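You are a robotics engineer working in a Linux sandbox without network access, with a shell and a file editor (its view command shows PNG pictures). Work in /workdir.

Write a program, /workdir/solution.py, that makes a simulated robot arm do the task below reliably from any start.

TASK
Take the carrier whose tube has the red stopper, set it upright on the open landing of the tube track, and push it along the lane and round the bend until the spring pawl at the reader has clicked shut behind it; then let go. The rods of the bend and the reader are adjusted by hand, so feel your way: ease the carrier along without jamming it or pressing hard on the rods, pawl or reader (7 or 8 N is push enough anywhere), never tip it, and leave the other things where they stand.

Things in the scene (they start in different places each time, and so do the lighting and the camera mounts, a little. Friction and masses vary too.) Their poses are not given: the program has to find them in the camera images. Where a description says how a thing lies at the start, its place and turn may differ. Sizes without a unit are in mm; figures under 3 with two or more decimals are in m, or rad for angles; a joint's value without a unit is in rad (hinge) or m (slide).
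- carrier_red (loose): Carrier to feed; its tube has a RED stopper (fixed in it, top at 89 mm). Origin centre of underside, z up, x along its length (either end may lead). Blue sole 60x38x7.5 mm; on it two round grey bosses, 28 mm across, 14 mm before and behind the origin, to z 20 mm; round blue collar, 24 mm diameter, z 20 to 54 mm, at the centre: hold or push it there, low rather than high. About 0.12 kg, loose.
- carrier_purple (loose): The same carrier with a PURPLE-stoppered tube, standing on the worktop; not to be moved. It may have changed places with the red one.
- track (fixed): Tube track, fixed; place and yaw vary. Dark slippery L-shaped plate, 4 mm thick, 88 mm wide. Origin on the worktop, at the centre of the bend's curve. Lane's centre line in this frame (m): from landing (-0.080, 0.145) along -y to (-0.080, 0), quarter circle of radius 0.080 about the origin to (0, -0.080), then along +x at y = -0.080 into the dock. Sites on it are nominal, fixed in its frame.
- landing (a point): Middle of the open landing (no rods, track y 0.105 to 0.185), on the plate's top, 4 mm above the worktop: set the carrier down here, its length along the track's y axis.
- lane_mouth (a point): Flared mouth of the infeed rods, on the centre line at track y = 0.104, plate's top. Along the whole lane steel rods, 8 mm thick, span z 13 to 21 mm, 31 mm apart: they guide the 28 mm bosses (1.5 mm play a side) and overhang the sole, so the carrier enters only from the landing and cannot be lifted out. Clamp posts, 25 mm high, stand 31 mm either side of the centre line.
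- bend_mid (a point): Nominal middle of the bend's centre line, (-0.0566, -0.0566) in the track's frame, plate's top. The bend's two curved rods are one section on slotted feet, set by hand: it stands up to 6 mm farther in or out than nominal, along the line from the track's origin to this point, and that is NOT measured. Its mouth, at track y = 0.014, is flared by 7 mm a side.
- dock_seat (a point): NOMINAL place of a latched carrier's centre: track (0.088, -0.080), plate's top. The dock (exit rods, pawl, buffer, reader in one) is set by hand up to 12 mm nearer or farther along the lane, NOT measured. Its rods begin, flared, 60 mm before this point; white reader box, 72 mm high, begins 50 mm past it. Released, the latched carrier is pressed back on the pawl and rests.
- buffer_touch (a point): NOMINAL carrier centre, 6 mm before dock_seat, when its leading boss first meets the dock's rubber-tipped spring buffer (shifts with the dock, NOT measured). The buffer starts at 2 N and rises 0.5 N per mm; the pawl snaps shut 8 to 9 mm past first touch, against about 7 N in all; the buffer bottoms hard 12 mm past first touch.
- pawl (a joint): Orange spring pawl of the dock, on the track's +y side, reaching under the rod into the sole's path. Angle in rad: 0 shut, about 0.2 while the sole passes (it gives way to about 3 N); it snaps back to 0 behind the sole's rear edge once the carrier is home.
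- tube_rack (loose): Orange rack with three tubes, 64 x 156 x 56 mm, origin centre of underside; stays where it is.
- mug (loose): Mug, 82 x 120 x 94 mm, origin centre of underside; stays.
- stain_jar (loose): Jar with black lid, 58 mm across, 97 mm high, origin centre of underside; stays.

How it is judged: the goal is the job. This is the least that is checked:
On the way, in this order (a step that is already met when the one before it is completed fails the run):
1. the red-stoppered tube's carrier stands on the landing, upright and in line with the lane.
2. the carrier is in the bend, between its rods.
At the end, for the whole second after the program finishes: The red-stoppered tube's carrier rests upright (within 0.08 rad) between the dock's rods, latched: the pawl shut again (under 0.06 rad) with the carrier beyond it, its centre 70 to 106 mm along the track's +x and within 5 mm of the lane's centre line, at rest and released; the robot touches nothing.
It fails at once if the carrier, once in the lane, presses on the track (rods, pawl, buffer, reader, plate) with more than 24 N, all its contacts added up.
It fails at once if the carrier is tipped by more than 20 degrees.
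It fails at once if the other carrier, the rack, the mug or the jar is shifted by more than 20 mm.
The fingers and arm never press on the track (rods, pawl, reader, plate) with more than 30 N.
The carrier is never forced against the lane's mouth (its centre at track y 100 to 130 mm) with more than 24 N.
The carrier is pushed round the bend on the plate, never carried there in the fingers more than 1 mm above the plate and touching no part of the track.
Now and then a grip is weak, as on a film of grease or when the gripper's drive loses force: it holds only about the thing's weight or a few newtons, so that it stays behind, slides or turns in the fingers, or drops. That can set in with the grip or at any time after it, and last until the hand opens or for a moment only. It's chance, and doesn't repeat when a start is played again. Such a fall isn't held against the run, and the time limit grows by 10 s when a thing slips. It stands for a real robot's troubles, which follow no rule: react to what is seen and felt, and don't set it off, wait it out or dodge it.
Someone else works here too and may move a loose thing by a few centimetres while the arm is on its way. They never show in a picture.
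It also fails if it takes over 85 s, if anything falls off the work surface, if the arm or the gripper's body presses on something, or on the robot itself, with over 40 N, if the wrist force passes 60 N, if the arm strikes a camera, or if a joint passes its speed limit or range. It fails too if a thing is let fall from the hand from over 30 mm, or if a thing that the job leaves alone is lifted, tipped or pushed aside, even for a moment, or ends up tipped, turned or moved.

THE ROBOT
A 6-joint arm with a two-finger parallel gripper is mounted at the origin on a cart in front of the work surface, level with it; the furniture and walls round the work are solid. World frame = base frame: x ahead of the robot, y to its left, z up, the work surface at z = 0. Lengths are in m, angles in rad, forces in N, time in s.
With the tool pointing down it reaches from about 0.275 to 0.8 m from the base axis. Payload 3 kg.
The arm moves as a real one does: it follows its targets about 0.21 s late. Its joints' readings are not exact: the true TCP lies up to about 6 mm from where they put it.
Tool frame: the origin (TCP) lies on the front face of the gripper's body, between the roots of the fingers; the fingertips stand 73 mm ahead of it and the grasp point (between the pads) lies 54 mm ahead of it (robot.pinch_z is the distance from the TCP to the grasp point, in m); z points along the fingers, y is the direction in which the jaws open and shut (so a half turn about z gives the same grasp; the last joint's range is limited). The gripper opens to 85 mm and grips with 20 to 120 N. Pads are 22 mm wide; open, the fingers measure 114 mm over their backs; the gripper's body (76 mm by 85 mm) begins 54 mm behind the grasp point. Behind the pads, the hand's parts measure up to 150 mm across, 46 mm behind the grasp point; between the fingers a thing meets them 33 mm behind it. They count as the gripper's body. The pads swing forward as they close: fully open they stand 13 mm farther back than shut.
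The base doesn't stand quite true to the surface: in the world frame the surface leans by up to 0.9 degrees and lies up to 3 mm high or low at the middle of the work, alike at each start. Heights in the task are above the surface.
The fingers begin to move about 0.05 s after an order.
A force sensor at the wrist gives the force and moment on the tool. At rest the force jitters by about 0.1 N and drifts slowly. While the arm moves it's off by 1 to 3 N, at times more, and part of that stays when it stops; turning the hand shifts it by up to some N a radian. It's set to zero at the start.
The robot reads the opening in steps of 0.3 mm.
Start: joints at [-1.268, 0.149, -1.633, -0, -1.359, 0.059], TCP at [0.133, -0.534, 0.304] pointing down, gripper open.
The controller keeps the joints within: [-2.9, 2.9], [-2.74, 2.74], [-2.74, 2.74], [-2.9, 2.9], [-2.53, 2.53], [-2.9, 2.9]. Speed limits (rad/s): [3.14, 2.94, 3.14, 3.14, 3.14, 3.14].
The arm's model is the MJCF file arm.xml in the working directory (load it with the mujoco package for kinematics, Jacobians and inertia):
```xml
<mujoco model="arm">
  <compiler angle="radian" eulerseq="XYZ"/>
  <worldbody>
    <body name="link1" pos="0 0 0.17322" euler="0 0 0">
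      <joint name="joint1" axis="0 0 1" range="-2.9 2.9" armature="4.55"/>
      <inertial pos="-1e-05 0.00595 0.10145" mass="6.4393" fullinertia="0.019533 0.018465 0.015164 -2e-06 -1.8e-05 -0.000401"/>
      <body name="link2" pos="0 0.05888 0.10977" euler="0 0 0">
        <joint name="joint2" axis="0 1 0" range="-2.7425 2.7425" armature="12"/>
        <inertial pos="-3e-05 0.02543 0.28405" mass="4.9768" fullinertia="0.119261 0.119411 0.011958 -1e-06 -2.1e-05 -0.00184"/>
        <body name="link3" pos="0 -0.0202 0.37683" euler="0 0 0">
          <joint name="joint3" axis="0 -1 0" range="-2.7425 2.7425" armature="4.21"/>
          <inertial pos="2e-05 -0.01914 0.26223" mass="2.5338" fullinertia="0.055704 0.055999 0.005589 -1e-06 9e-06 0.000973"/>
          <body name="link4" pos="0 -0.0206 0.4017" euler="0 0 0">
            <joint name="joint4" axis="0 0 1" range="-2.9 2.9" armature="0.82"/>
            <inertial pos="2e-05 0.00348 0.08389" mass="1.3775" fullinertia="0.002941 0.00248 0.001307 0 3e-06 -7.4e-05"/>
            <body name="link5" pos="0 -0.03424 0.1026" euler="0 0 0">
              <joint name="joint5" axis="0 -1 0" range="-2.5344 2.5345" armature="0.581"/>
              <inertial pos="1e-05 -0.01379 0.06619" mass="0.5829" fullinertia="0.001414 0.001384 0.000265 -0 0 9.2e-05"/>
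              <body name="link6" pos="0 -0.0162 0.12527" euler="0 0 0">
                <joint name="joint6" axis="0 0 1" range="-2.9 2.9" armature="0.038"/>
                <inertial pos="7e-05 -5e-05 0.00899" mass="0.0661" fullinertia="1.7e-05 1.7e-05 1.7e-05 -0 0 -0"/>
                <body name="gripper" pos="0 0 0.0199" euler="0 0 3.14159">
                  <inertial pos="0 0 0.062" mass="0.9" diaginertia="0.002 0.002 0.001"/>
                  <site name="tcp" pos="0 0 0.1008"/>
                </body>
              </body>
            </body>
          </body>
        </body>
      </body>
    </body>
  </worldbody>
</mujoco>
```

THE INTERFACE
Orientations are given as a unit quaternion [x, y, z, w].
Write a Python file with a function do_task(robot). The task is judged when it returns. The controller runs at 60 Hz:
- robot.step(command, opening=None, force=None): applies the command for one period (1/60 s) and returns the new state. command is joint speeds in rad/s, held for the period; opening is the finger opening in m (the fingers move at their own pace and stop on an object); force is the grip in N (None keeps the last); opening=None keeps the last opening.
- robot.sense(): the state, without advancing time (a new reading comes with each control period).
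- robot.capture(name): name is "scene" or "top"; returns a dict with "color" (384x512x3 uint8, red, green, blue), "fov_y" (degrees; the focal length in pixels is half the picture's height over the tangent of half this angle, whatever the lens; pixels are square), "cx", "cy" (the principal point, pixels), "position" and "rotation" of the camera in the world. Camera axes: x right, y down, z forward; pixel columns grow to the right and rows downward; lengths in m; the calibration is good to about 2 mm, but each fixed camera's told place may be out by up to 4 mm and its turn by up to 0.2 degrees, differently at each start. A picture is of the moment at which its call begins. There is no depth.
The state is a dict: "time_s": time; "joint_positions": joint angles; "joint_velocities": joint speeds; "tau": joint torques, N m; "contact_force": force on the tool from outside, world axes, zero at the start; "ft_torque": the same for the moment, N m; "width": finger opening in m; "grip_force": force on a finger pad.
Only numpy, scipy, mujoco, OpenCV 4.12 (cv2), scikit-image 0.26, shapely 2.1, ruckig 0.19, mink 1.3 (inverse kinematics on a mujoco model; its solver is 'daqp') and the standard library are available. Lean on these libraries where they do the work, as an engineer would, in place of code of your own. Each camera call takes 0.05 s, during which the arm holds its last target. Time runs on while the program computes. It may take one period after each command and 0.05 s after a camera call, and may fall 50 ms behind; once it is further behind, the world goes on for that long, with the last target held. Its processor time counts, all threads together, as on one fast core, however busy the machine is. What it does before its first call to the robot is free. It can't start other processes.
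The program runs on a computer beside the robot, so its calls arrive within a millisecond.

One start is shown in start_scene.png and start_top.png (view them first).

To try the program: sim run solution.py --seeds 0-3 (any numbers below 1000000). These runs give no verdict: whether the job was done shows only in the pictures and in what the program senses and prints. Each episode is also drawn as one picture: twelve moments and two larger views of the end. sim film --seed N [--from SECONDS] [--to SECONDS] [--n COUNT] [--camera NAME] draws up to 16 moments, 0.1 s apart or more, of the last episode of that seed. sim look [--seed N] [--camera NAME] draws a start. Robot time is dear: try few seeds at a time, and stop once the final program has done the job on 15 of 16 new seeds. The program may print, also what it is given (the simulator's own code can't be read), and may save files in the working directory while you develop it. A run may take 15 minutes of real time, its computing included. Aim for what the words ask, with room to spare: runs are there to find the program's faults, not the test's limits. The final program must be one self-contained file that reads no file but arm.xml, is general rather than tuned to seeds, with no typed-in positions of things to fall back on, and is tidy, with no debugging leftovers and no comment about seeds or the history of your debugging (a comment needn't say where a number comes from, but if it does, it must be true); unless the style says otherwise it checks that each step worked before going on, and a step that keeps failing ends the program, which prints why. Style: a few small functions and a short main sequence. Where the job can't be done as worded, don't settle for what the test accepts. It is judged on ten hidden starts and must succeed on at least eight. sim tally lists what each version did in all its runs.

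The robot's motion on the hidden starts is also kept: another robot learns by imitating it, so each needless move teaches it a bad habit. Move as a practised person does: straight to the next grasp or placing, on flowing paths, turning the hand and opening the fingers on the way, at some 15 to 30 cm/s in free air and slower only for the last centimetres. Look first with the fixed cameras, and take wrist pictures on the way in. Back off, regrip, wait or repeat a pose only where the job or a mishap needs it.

View /workdir/start_scene.png

View /workdir/start_top.png

```bash
cd /workdir; ls -la; cat arm.xml | head -5; sim --help; nproc; python -c "import sys;print(sys.version)"
```

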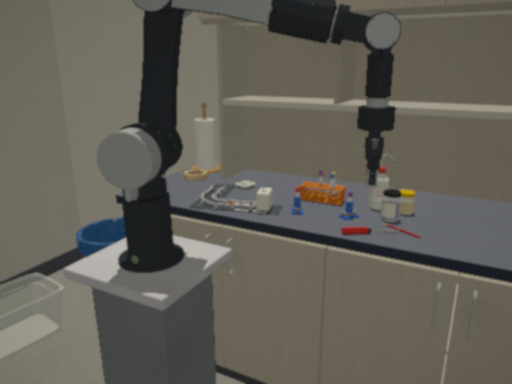

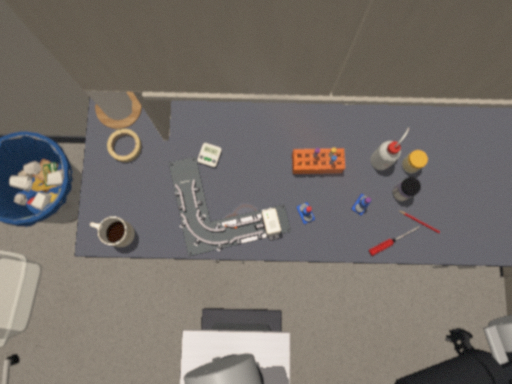

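```text
total 468
drwxr-xr-x  3 agent agent   4096 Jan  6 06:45 .
drwxr-xr-x 23 root  root    4096 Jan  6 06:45 ..
-rw-r--r--  1 agent agent   2088 Jan  1  1970 arm.xml
drwxr-xr-x  2 agent agent   4096 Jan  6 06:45 pics
-rw-r--r--  1 agent agent 182485 Jan  1  1970 start_scene.png
-rw-r--r--  1 agent agent 275960 Jan  1  1970 start_top.png
<mujoco model="arm">
  <compiler angle="radian" eulerseq="XYZ"/>
  <worldbody>
    <body name="link1" pos="0 0 0.17322" euler="0 0 0">
      <joint name="joint1" axis="0 0 1" range="-2.9 2.9" armature="4.55"/>
usage: sim [-h] {run,look,film,tally} ...

positional arguments:
  {run,look,film,tally}

options:
  -h, --help            show this help message and exit
4
3.13.15 (main, Aug  5 2026, 12:25:43) [GCC 15.3.0]
```

```bash
cd /workdir; for c in run look film tally; do sim $c --help; done; ls pics; sim look --seed 1 --camera top; sim look --seed 2; ls pics
```

```text
usage: sim run [-h] [--seeds SEEDS] [--film] program

positional arguments:
  program

options:
  -h, --help     show this help message and exit
  --seeds SEEDS
  --film
usage: sim look [-h] [--seed SEED] [--camera CAMERA]

options:
  -h, --help       show this help message and exit
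  --seed SEED
  --camera CAMERA
usage: sim film [-h] [--seed SEED] [--from START] [--to STOP] [--n N]
                [--camera CAMERA]

options:
  -h, --help       show this help message and exit
  --seed SEED
  --from START
  --to STOP
  --n N
  --camera CAMERA
usage: sim tally [-h] [program]

positional arguments:
  program

options:
  -h, --help  show this help message and exit
picture: /workdir/pics/look_1.png
picture: /workdir/pics/look_2.png
look_1.png
look_2.png
```

View /workdir/pics/look_1.png

View /workdir/pics/look_2.png

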